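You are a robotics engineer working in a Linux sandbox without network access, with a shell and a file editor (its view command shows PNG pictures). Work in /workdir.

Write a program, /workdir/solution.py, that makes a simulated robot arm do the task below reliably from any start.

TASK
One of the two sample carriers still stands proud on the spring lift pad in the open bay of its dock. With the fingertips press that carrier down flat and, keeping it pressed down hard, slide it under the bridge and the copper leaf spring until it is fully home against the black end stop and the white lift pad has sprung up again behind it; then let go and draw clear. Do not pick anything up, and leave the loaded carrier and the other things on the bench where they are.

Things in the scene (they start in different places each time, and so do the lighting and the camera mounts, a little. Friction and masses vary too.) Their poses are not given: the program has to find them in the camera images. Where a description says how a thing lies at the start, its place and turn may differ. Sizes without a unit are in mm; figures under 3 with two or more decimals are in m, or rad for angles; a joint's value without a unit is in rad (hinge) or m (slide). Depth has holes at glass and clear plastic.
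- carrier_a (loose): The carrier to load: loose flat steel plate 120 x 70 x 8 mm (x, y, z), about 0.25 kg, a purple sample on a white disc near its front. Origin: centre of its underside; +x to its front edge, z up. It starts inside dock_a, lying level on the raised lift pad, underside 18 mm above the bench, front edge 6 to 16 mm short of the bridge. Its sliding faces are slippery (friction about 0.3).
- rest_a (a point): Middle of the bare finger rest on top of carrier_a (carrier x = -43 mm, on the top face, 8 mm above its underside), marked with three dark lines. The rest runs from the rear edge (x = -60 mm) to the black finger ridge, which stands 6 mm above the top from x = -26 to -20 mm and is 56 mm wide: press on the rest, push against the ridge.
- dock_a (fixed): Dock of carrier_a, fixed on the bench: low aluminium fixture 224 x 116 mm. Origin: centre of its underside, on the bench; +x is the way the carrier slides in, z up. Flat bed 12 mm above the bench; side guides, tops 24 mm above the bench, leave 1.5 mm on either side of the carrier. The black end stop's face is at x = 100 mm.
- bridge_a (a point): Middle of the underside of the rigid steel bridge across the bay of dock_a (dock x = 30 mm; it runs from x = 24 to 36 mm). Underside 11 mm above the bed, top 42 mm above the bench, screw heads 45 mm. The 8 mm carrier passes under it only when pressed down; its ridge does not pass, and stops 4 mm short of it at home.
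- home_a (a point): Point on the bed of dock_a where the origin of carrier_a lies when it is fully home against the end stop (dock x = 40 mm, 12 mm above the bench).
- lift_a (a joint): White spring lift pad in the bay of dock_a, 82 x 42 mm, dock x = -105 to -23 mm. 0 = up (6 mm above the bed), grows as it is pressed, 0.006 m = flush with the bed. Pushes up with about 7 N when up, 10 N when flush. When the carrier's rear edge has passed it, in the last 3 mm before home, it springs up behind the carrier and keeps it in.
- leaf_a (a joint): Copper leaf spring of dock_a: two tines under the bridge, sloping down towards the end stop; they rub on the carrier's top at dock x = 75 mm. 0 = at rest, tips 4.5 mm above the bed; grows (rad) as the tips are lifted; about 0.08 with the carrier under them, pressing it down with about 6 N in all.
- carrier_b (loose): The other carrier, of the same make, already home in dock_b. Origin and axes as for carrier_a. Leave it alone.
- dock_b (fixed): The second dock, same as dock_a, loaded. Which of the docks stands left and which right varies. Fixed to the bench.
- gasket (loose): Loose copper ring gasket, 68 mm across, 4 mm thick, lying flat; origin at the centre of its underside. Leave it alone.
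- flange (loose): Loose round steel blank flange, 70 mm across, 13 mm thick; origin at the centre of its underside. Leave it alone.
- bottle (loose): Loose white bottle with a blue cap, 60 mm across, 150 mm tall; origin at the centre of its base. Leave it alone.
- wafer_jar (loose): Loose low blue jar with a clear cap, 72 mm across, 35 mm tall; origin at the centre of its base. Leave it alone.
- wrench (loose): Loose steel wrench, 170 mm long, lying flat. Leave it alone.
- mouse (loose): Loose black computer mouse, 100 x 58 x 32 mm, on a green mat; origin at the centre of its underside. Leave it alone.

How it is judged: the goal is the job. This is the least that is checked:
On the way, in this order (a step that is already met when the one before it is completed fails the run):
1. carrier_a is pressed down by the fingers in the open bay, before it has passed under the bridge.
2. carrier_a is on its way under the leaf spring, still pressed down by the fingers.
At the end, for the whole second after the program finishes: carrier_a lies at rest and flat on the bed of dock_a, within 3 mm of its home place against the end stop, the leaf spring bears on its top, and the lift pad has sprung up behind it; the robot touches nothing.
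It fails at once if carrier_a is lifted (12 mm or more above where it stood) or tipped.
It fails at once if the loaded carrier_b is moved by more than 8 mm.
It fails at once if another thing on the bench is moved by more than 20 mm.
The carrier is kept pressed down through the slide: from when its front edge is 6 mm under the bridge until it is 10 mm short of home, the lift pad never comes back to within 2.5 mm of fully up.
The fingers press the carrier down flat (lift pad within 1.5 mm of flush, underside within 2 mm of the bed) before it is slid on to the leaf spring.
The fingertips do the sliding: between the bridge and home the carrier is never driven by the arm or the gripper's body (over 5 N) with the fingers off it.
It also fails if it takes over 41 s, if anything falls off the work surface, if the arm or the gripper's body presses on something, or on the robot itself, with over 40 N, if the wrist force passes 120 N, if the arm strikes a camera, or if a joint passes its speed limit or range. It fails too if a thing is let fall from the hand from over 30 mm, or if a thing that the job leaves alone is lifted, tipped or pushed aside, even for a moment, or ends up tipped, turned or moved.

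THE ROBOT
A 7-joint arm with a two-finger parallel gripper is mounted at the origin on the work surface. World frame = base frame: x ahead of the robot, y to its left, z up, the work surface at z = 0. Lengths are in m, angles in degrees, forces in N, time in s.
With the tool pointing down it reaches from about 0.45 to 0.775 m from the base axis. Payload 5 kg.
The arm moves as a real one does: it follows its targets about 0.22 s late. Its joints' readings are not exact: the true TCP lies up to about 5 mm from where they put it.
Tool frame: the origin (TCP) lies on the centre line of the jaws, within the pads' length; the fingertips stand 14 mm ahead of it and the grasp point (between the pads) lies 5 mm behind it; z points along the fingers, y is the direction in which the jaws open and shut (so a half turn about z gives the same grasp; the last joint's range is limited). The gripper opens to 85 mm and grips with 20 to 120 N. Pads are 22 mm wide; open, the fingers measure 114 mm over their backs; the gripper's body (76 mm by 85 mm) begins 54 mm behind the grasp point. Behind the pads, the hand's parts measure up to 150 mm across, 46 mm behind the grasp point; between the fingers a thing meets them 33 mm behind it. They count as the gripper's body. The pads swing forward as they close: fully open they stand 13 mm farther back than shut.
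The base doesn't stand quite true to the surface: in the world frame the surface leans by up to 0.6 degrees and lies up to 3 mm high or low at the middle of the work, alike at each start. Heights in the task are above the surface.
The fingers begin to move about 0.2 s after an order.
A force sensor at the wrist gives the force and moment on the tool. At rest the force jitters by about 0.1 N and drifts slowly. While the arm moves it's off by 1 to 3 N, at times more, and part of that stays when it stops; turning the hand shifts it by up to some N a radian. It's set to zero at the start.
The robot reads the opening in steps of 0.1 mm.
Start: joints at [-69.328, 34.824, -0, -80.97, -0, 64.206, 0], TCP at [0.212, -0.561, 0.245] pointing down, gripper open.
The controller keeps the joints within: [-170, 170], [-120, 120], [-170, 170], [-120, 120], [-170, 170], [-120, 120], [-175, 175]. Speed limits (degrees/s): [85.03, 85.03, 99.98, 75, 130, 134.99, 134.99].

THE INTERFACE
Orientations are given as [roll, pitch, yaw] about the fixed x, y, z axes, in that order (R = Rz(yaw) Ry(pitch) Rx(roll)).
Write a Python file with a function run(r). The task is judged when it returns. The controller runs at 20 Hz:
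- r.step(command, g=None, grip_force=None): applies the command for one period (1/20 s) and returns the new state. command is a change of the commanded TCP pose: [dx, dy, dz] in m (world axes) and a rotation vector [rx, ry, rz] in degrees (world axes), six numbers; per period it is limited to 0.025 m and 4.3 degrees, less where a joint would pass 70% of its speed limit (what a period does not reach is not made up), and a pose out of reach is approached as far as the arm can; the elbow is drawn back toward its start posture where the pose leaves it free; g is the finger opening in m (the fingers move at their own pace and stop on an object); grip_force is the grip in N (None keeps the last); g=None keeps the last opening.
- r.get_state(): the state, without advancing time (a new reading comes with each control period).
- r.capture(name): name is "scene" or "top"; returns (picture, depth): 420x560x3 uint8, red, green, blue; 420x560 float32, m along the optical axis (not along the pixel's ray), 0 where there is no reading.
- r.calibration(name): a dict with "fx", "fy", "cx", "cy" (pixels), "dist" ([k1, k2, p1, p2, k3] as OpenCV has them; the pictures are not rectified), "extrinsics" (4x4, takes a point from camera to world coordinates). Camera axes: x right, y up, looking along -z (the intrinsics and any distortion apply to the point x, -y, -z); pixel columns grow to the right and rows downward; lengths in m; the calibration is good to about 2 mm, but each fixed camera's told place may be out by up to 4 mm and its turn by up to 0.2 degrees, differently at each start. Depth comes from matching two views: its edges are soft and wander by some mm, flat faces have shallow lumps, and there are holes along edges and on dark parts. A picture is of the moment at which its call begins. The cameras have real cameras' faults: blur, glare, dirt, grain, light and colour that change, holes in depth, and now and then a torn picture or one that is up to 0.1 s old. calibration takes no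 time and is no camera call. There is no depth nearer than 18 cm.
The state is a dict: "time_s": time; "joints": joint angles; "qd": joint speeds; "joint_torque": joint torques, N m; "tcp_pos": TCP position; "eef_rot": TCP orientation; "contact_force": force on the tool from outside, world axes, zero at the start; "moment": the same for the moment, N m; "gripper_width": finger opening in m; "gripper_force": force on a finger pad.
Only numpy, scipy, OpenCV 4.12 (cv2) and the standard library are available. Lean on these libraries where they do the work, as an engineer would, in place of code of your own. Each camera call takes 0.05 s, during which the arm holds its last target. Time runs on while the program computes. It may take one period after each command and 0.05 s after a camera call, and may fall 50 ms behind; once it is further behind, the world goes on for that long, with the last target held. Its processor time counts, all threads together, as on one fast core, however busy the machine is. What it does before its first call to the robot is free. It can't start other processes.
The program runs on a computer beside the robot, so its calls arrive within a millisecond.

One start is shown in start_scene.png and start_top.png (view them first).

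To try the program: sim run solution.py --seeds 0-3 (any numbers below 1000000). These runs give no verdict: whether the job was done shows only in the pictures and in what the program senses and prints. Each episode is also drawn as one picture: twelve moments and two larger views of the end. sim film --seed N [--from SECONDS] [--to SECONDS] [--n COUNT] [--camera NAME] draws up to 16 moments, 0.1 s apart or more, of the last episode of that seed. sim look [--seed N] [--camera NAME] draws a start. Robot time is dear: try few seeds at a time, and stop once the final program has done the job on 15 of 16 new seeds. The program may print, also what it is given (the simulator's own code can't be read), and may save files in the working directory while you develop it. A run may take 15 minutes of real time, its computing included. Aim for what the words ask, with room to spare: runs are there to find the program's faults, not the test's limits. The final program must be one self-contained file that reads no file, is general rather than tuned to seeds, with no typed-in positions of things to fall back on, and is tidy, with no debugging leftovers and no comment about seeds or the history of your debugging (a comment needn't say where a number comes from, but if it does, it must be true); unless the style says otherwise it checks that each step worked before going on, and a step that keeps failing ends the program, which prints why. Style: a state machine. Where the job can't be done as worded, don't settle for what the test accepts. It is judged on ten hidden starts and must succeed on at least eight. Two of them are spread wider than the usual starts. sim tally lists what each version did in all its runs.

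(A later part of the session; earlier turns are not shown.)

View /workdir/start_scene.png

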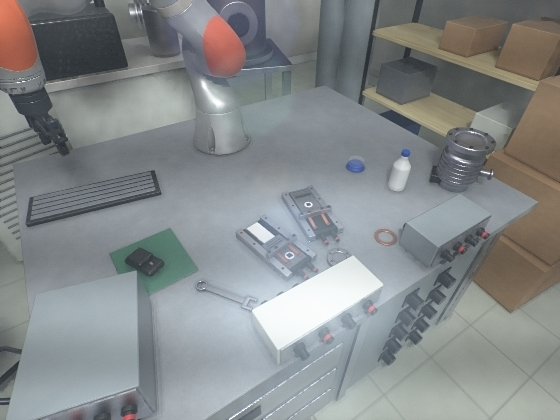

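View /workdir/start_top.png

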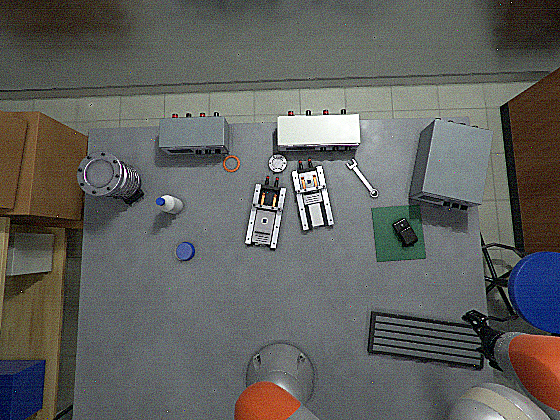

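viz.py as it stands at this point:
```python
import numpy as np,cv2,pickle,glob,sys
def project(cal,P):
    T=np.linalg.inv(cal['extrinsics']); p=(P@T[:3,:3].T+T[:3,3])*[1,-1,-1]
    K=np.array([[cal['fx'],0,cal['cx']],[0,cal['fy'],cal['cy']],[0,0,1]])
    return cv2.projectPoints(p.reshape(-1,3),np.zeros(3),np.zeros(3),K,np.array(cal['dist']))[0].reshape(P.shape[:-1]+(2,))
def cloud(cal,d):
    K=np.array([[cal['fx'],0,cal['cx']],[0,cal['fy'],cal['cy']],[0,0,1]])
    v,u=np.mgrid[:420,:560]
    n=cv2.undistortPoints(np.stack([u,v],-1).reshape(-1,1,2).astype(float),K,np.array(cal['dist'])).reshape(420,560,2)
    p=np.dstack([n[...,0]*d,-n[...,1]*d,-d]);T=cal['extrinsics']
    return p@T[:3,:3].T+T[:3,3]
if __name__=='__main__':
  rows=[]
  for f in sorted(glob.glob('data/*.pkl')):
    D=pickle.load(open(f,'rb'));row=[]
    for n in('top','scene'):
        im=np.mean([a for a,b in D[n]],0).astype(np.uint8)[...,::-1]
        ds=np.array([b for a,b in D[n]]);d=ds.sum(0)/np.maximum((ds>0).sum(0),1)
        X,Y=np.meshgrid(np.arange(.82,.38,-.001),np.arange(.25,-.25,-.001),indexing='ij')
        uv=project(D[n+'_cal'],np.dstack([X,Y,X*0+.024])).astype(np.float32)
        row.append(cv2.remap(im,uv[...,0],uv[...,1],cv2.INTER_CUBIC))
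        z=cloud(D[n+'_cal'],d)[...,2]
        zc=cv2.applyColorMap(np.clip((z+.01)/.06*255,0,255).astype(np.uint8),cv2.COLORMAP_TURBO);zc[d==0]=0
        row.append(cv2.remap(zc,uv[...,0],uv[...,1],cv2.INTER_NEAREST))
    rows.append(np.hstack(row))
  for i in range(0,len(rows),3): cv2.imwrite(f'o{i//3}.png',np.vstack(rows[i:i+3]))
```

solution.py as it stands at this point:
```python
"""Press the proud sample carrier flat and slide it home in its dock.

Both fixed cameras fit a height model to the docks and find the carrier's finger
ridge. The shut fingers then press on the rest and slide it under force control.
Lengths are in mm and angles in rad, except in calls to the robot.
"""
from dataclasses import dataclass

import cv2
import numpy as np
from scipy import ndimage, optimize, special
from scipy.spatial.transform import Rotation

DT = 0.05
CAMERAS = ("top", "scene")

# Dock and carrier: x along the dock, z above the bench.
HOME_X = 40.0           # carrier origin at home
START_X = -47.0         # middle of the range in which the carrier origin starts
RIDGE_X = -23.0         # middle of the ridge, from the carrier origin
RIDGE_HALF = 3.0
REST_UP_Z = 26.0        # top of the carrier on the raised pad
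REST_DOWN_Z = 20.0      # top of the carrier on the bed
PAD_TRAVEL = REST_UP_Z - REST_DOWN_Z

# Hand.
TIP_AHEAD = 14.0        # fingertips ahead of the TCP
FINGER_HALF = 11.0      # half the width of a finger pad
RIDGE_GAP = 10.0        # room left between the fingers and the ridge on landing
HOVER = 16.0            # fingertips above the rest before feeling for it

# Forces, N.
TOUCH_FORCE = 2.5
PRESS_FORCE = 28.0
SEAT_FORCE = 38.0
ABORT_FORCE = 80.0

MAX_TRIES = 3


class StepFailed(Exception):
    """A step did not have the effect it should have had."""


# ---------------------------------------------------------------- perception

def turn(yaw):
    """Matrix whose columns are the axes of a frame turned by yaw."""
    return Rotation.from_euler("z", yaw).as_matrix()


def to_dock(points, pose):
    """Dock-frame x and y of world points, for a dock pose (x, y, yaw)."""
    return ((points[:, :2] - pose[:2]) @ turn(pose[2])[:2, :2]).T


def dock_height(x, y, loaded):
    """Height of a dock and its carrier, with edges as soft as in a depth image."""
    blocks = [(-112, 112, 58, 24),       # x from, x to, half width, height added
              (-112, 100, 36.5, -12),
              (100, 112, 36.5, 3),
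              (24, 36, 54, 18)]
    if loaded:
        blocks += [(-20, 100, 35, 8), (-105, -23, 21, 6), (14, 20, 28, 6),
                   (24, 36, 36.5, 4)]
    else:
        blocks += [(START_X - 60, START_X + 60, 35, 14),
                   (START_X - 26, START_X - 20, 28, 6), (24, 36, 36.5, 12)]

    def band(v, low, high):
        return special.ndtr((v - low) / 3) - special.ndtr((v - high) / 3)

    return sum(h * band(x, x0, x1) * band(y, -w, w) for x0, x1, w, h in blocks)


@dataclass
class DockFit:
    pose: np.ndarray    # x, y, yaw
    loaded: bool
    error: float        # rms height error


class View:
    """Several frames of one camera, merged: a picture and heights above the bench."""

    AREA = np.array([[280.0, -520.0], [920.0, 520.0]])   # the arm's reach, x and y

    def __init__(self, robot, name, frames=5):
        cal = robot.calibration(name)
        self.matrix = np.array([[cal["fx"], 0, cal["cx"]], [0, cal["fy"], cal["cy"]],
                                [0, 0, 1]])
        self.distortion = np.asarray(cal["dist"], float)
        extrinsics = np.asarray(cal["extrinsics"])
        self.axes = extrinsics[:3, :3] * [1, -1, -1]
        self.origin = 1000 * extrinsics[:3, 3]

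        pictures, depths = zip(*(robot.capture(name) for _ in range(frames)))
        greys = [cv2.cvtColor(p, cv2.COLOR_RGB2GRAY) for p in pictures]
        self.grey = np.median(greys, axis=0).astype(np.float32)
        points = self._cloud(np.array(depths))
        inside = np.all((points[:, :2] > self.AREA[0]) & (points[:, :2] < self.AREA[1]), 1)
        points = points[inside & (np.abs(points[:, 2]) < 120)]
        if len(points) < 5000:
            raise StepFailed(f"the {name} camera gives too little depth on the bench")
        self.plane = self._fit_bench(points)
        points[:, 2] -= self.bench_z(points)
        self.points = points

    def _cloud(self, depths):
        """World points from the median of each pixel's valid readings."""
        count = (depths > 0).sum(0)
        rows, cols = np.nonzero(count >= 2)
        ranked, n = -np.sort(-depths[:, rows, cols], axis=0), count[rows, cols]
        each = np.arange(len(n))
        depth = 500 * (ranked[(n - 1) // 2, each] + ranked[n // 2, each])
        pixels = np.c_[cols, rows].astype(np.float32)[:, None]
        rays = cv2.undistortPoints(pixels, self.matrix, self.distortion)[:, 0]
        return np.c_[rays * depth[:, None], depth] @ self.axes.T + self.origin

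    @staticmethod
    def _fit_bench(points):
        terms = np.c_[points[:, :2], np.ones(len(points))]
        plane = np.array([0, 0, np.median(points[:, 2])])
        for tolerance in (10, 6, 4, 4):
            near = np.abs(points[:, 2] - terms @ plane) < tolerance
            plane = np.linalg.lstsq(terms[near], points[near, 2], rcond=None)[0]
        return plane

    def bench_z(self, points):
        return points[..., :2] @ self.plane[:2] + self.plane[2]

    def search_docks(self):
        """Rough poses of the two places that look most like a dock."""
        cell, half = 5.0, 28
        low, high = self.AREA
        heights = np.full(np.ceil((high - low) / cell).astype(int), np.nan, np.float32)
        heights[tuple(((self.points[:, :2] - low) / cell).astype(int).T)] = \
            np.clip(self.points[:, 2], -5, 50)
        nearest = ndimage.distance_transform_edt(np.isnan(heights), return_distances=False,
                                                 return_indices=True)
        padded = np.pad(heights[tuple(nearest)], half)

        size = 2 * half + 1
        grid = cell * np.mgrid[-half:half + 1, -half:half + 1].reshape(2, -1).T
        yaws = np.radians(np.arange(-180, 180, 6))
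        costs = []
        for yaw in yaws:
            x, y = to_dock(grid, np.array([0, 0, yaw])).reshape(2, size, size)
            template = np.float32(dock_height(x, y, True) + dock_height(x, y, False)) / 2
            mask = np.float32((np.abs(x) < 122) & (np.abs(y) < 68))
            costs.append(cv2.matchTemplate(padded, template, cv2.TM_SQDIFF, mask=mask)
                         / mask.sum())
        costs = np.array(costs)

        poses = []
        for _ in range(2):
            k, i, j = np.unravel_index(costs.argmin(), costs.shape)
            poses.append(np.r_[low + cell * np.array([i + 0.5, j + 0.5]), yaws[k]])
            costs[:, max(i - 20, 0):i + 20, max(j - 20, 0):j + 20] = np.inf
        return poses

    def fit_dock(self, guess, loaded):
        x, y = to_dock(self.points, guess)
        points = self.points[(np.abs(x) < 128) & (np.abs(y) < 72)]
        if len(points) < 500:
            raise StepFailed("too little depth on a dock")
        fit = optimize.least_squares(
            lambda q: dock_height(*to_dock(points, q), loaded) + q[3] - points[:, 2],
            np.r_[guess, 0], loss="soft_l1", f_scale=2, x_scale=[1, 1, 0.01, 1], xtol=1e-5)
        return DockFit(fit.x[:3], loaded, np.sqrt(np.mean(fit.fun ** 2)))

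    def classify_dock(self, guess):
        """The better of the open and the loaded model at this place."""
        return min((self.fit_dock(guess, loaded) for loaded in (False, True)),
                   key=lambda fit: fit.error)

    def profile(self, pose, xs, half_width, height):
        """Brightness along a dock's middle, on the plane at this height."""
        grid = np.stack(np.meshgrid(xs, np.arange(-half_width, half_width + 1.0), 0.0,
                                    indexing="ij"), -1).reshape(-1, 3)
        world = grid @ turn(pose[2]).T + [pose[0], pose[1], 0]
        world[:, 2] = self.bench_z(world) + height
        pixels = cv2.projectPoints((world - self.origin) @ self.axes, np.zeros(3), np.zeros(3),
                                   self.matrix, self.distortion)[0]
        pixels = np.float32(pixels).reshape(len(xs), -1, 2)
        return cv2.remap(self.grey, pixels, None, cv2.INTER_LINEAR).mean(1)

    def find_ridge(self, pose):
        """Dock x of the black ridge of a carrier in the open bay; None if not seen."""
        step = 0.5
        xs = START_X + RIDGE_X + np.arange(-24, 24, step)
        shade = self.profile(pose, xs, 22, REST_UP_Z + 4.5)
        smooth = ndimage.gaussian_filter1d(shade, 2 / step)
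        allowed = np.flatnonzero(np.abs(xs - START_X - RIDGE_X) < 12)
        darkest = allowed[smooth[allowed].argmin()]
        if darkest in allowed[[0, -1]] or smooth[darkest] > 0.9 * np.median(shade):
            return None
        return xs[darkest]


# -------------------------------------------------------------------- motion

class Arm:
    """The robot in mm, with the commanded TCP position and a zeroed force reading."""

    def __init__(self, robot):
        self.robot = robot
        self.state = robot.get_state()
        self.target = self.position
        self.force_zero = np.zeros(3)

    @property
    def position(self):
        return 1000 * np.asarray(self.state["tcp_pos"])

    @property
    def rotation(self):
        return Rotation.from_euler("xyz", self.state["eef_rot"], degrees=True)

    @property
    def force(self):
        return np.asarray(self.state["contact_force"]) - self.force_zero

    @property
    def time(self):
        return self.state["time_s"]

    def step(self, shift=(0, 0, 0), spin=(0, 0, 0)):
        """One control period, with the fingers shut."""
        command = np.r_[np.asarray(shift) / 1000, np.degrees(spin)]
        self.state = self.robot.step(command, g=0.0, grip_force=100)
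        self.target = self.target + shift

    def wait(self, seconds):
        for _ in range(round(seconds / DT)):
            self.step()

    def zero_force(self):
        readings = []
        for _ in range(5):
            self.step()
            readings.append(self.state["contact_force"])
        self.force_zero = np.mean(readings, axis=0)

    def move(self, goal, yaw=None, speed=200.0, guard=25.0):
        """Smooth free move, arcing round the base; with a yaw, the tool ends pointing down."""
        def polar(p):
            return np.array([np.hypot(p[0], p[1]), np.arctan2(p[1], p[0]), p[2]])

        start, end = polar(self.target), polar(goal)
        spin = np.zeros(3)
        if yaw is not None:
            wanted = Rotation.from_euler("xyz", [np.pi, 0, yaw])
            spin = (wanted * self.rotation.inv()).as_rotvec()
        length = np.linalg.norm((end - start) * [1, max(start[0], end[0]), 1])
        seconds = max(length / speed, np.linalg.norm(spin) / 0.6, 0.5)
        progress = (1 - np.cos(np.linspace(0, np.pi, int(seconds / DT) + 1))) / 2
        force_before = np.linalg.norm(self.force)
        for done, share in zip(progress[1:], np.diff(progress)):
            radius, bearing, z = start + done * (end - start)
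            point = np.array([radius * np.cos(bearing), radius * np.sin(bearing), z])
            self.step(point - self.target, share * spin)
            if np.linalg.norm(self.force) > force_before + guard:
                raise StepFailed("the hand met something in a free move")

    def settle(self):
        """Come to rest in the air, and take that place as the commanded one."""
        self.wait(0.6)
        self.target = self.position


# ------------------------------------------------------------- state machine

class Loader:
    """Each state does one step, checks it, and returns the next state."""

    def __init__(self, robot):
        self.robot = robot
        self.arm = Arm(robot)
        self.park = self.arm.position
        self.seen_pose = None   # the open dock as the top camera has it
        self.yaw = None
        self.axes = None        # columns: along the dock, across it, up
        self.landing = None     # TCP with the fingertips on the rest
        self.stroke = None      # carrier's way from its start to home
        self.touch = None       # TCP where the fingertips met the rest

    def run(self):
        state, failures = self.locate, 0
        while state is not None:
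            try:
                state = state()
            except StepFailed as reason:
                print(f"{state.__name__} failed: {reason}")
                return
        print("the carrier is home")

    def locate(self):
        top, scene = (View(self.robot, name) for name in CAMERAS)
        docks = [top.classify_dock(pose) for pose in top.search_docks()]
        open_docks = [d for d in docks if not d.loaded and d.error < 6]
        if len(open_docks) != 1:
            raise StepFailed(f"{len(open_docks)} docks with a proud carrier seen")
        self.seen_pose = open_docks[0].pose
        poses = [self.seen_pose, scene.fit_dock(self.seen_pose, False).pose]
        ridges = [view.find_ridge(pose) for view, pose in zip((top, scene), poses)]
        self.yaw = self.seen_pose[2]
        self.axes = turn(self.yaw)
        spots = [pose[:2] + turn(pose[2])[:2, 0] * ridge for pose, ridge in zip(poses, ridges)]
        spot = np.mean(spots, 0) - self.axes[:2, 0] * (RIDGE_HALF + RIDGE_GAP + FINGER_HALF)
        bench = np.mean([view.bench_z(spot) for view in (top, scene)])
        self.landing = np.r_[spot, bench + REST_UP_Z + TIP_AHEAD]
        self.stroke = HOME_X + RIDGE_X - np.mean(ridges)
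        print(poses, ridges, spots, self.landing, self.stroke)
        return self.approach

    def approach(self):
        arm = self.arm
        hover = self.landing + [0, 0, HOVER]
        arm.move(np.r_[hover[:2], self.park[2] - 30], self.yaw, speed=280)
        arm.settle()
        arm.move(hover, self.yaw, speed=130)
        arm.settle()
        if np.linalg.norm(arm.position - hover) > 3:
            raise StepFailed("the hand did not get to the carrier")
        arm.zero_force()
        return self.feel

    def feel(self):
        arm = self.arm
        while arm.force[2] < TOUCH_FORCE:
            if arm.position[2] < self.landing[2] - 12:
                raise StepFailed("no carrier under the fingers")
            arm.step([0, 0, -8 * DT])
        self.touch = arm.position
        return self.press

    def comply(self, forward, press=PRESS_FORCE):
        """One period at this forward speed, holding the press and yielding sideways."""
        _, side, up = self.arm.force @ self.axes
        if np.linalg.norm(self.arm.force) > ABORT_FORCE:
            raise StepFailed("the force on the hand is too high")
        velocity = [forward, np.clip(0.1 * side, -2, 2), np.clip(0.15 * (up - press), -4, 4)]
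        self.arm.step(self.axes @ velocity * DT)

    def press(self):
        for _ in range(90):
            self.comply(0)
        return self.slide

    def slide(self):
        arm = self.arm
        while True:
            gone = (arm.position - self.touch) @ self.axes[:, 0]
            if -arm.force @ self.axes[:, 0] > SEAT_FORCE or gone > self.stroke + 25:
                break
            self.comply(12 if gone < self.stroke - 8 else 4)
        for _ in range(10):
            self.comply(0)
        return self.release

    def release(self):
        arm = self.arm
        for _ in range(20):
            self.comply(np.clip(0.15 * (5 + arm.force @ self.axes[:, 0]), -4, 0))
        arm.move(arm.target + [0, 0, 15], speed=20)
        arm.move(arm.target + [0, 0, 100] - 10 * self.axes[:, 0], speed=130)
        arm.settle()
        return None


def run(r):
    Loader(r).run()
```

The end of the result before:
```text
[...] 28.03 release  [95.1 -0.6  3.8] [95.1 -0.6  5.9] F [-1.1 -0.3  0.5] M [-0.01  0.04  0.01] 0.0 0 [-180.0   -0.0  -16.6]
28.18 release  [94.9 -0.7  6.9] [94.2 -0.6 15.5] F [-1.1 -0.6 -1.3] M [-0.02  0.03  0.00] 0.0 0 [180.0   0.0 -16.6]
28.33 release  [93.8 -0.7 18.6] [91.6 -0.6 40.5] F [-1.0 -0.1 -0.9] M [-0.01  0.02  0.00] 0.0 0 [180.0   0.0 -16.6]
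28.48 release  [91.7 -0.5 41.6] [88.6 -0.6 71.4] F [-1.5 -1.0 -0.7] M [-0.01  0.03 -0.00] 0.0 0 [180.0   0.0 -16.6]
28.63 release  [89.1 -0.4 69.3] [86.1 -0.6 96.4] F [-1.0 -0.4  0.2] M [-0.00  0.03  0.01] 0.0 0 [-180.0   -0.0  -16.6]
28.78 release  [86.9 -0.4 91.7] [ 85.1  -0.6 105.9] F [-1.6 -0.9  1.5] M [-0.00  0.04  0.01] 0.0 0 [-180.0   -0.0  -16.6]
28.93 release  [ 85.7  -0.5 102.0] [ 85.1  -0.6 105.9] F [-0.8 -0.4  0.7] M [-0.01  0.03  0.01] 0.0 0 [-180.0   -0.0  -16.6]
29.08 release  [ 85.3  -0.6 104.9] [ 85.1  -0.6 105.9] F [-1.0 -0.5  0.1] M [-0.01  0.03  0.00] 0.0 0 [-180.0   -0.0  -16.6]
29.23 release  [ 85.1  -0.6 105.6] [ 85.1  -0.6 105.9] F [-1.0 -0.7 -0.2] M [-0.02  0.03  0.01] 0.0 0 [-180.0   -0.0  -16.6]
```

```bash
cd /workdir; python3 - <<'E'
s=open('solution.py').read()
head=s[:s.index('# ------------------------------------------------------------- state machine')]
head=head.replace('''PAD_TRAVEL = REST_UP_Z - REST_DOWN_Z
''','''PAD_TRAVEL = REST_UP_Z - REST_DOWN_Z
PAD_UP_Z = 18.0         # top of the raised lift pad
GUIDE_Z = 24.0          # top of the side guides
MAX_FIT_ERROR = 6.0     # rms height error of a place that is taken for a dock
''').replace("RIDGE_GAP = 10.0","RIDGE_GAP = 12.0").replace('''SEAT_FORCE = 38.0
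ABORT_FORCE = 80.0

MAX_TRIES = 3
''','''SEAT_FORCE = 32.0       # push that shows the carrier can go no farther
LIGHT_FORCE = 4.0
ABORT_FORCE = 80.0
YIELD = 0.08            # mm/s of motion per N of force error

MAX_TRIES = 3           # per step
LAST_RETRY_TIME = 28.0  # s; a later retry could not finish in the time allowed
''')
head=head.replace('''    def profile(self''','''    def pad_height(self, pose):
        """Height of the uncovered lift pad, gauged against the guides beside it."""
        x, y = to_dock(self.points, pose)
        beside = (x > -95) & (x < -35)
        pad = self.points[beside & (np.abs(y) < 14), 2]
        guides = self.points[beside & (np.abs(np.abs(y) - 47) < 5), 2]
        if min(len(pad), len(guides)) < 15:
            raise StepFailed("too little depth on the lift pad")
        return GUIDE_Z + np.median(pad) - np.median(guides)

    def profile(self''')
head=head.replace('''        self.wait(0.6)
''','''        self.wait(0.5)
''')
tail='''# ------------------------------------------------------------- state machine

class Loader:
    """Each state does one step, checks it, and returns the next state.

    locate > approach > feel > press > slide > release > inspect. A failed step
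    leads through recover, back to locate or, once the slide has begun, to approach.
    """

    def __init__(self, robot):
        self.robot = robot
        self.arm = Arm(robot)
        self.travel_z = self.arm.position[2] - 20
        self.poses = None       # the open dock, as each camera has it
        self.yaw = None
        self.axes = None        # columns: along the dock, across it, up
        self.landing = None     # TCP with the fingertips on the rest
        self.stroke = None      # the carrier's way from its start to home
        self.touch_z = None     # TCP height at which the fingertips met the rest
        self.flat = None        # TCP with the carrier pressed flat, before the slide

    def run(self):
        state, failures = self.locate, Counter()
        while state is not None:
            try:
                state = state()
            except StepFailed as reason:
                name = state.__name__
                failures[name] += 1
                print(f"{name} failed: {reason}")
                if failures[name] >= MAX_TRIES or self.arm.time > LAST_RETRY_TIME:
                    self.lift_off()
                    print(f"giving up at step '{name}': {reason}")
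                    return
                state = self.recover
        print("the carrier is home and the lift pad is up behind it")

    # Helpers.

    def dock_force(self):
        """Push along the dock, side force on the hand, and downward press."""
        return self.arm.force @ self.axes * [-1, 1, 1]

    def slid(self):
        return (self.arm.position - self.flat) @ self.axes[:, 0]

    def comply(self, forward=0.0, press=PRESS_FORCE):
        """One period at this forward speed, holding the press and yielding sideways."""
        if np.linalg.norm(self.arm.force) > ABORT_FORCE:
            raise StepFailed("the force on the hand is too high")
        _, side, down = self.dock_force()
        velocity = [forward, YIELD * side, YIELD * (down - press)]
        self.arm.step(self.axes @ velocity * DT)

    def lift_off(self):
        """If the hand is low, raise it slowly, edging back from the ridge."""
        arm = self.arm
        if self.landing is not None and arm.position[2] < self.landing[2] + HOVER / 2:
            arm.move(arm.target + self.axes @ [-3, 0, HOVER], speed=25, guard=np.inf)

    def withdraw(self):
        """Rise to travel height and swing aside, out of the cameras' view of the dock."""
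        arm = self.arm
        if arm.target[2] < self.travel_z - 5:
            self.lift_off()
            arm.move(np.r_[arm.target[:2], self.travel_z], speed=220)
            arm.move(turn(-0.7) @ arm.target, speed=280)
        arm.settle()

    # States.

    def locate(self):
        top, scene = views = [View(self.robot, name) for name in CAMERAS]
        docks = [top.classify_dock(pose) for pose in top.search_docks()]
        found = [d.pose for d in docks if not d.loaded and d.error < MAX_FIT_ERROR]
        if len(found) != 1:
            raise StepFailed(f"{len(found)} docks with a proud carrier seen")
        poses = [found[0], scene.fit_dock(found[0], False).pose]
        if np.linalg.norm(poses[0][:2] - poses[1][:2]) > 20:
            raise StepFailed("the cameras disagree on the dock's place")
        ridges = [view.find_ridge(pose) for view, pose in zip(views, poses)]
        seen = [ridge for ridge in ridges if ridge is not None]
        if not seen:
            raise StepFailed("the carrier's finger ridge is not to be seen")

        # The cameras' calibration errors are independent, so their places are
        # averaged. The turn is the top camera's, which sees no side walls.
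        self.poses, self.yaw, self.axes = poses, poses[0][2], turn(poses[0][2])
        ridge = np.mean(seen)
        finger_x = ridge - RIDGE_HALF - RIDGE_GAP - FINGER_HALF
        spot = np.mean(poses, axis=0)[:2] + finger_x * self.axes[:2, 0]
        bench = np.mean([view.bench_z(spot) for view in views])
        self.landing = np.r_[spot, bench + REST_UP_Z + TIP_AHEAD]
        self.stroke = HOME_X + RIDGE_X - ridge
        return self.approach

    def approach(self):
        arm = self.arm
        hover = self.landing + [0, 0, HOVER]
        arm.move(np.r_[hover[:2], self.travel_z], self.yaw, speed=300)
        arm.settle()
        arm.move(hover, self.yaw, speed=160)
        arm.settle()
        lean = np.degrees(np.arccos(min(1.0, -arm.rotation.as_matrix()[2, 2])))
        if np.linalg.norm(arm.position - hover) > 3 or lean > 3:
            raise StepFailed("the hand did not get to the carrier")
        if arm.state["gripper_width"] > 0.003:
            raise StepFailed("the fingers did not shut")
        arm.zero_force()
        return self.feel

    def feel(self):
        """Lower the fingertips until they meet the rest."""
        arm = self.arm
        speed = 8 if self.flat is None else 4   # off the pad, the carrier does not give
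        while arm.force[2] < TOUCH_FORCE:
            if arm.target[2] < self.landing[2] - 13:
                raise StepFailed("no carrier under the fingers")
            arm.step([0, 0, -speed * DT])
        self.touch_z = arm.position[2]
        return self.press

    def press(self):
        """Sink the lift pad until the carrier bears on the bed with the full press."""
        arm = self.arm
        flat_z = self.touch_z - PAD_TRAVEL if self.flat is None else self.flat[2]
        while arm.target[2] > flat_z + 1 and arm.force[2] < PRESS_FORCE / 2:
            arm.step([0, 0, -4 * DT])
        deadline, steady = arm.time + 5, 0
        while steady < 5:
            if arm.time > deadline:
                raise StepFailed("the press did not build up")
            self.comply()
            steady = steady + 1 if abs(arm.force[2] - PRESS_FORCE) < 4 else 0
        if abs(arm.position[2] - flat_z) > 2:
            raise StepFailed(f"the carrier stopped {arm.position[2] - flat_z:.1f} mm from flat")
        if self.flat is None:
            self.flat = arm.position
        return self.slide

    def slide(self):
        """Slide under the press until the end stop and the ridge halt the fingers."""
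        arm = self.arm
        speed, deadline = 0.0, arm.time + 16
        while self.dock_force()[0] < SEAT_FORCE:
            if arm.time > deadline or self.slid() > self.stroke + RIDGE_GAP + 15:
                raise StepFailed("no end stop was met")
            if abs(arm.position[2] - self.flat[2]) > 3.5:
                raise StepFailed("the fingers left the level of the rest")
            wanted = 15 if self.slid() < self.stroke - 7 else 5
            if arm.force[2] < 0.7 * PRESS_FORCE:
                wanted = 0
            speed = min(wanted, speed + 2)
            self.comply(speed)
        if self.slid() < self.stroke - 4:
            raise StepFailed(f"the carrier jammed after {self.slid():.0f} of {self.stroke:.0f} mm")
        for _ in range(6):
            self.comply()
        return self.release

    def release(self):
        """Ease the push and the press together, so as not to drag the carrier back."""
        self.unload()
        self.withdraw()
        if np.linalg.norm(self.arm.force) > 10:
            raise StepFailed("the hand is not free")
        return self.inspect

    def unload(self):
        """Relax to a light touch, and note where on the dock the rest now is."""
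        for _ in range(40):
            push, _, down = self.dock_force()
            if max(push, down) < 2 * LIGHT_FORCE:
                break
            self.comply(-0.25 * max(push - LIGHT_FORCE, 0), press=max(LIGHT_FORCE, push))
        self.landing = self.arm.position - RIDGE_GAP / 2 * self.axes[:, 0]

    def inspect(self):
        """The dock must now look loaded, with its lift pad up."""
        views = [View(self.robot, name, frames=3) for name in CAMERAS]
        if not views[0].classify_dock(self.poses[0]).loaded:
            raise StepFailed("the dock does not look loaded")
        pad = np.mean([view.pad_height(pose) for view, pose in zip(views, self.poses)])
        print(f"lift pad seen {pad:.1f} mm above the bench")
        if pad < PAD_UP_Z - PAD_TRAVEL / 2:
            raise StepFailed("the lift pad has not sprung up")
        return None

    def recover(self):
        if self.flat is None:
            self.withdraw()
            return self.locate
        if self.arm.position[2] < self.flat[2] + PAD_TRAVEL:
            self.unload()
        self.lift_off()
        return self.approach


def run(r):
    Loader(r).run()
'''
head=head.replace("from dataclasses","from collections import Counter\nfrom dataclasses")
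open('solution.py','w').write(head+tail)
E
cat > off.py <<'E'
import glob,pickle,numpy as np,solution as S
np.set_printoptions(precision=1,suppress=True,linewidth=200)
class R:
    def __init__(s,D): s.D=D;s.i=0
    def calibration(s,n): return s.D[n+'_cal']
    def capture(s,n): s.i+=1;return s.D[n][s.i%6]
for f in sorted(glob.glob('data/*.pkl')):
    r=R(pickle.load(open(f,'rb')));V=[S.View(r,n,3) for n in S.CAMERAS]
    ds=[V[0].classify_dock(p) for p in V[0].search_docks()]
    b=[d for d in ds if d.loaded][0];a=[d for d in ds if not d.loaded][0]
    print(f,np.array([a.error,b.error]),'pad',np.array([v.pad_height(v.fit_dock(b.pose,True).pose) for v in V]),'ridge',[v.find_ridge(v.fit_dock(a.pose,False).pose) for v in V])
E
python3 off.py
```

```text
data/38d84d.pkl [4.3 4. ] pad [18.1 16.4] ridge [np.float64(-67.0), np.float64(-64.0)]
data/39ff96.pkl [3.9 4.1] pad [17.4 20.9] ridge [np.float64(-71.0), np.float64(-65.5)]
data/5a68e5.pkl [4.4 4.1] pad [17.2 18.8] ridge [np.float64(-71.0), np.float64(-67.0)]
data/68b8e5.pkl [4.3 4.1] pad [20.3 22.2] ridge [np.float64(-66.5), np.float64(-61.5)]
data/8ced62.pkl [4.2 4.3] pad [17.8 17.9] ridge [np.float64(-73.0), np.float64(-70.0)]
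data/92399d.pkl [4.4 3.9] pad [16.2 19. ] ridge [np.float64(-75.5), np.float64(-72.5)]
data/9f7c60.pkl [4.4 3.8] pad [17.5 17.4] ridge [np.float64(-66.5), np.float64(-63.5)]
data/a62569.pkl [4.1 3.9] pad [18.1 17.7] ridge [np.float64(-73.5), np.float64(-71.0)]
data/c5dc44.pkl [4.2 4. ] pad [19.4 19.8] ridge [np.float64(-72.5), np.float64(-67.0)]
data/ca2fc9.pkl [4.4 3.6] pad [16.5 19.2] ridge [np.float64(-74.5), np.float64(-71.5)]
data/def231.pkl [4.3 4.1] pad [20.6 18.2] ridge [np.float64(-71.5), np.float64(-67.5)]
data/fb3a7c.pkl [4.1 4.2] pad [20.4 19.7] ridge [np.float64(-69.0), np.float64(-66.0)]
```

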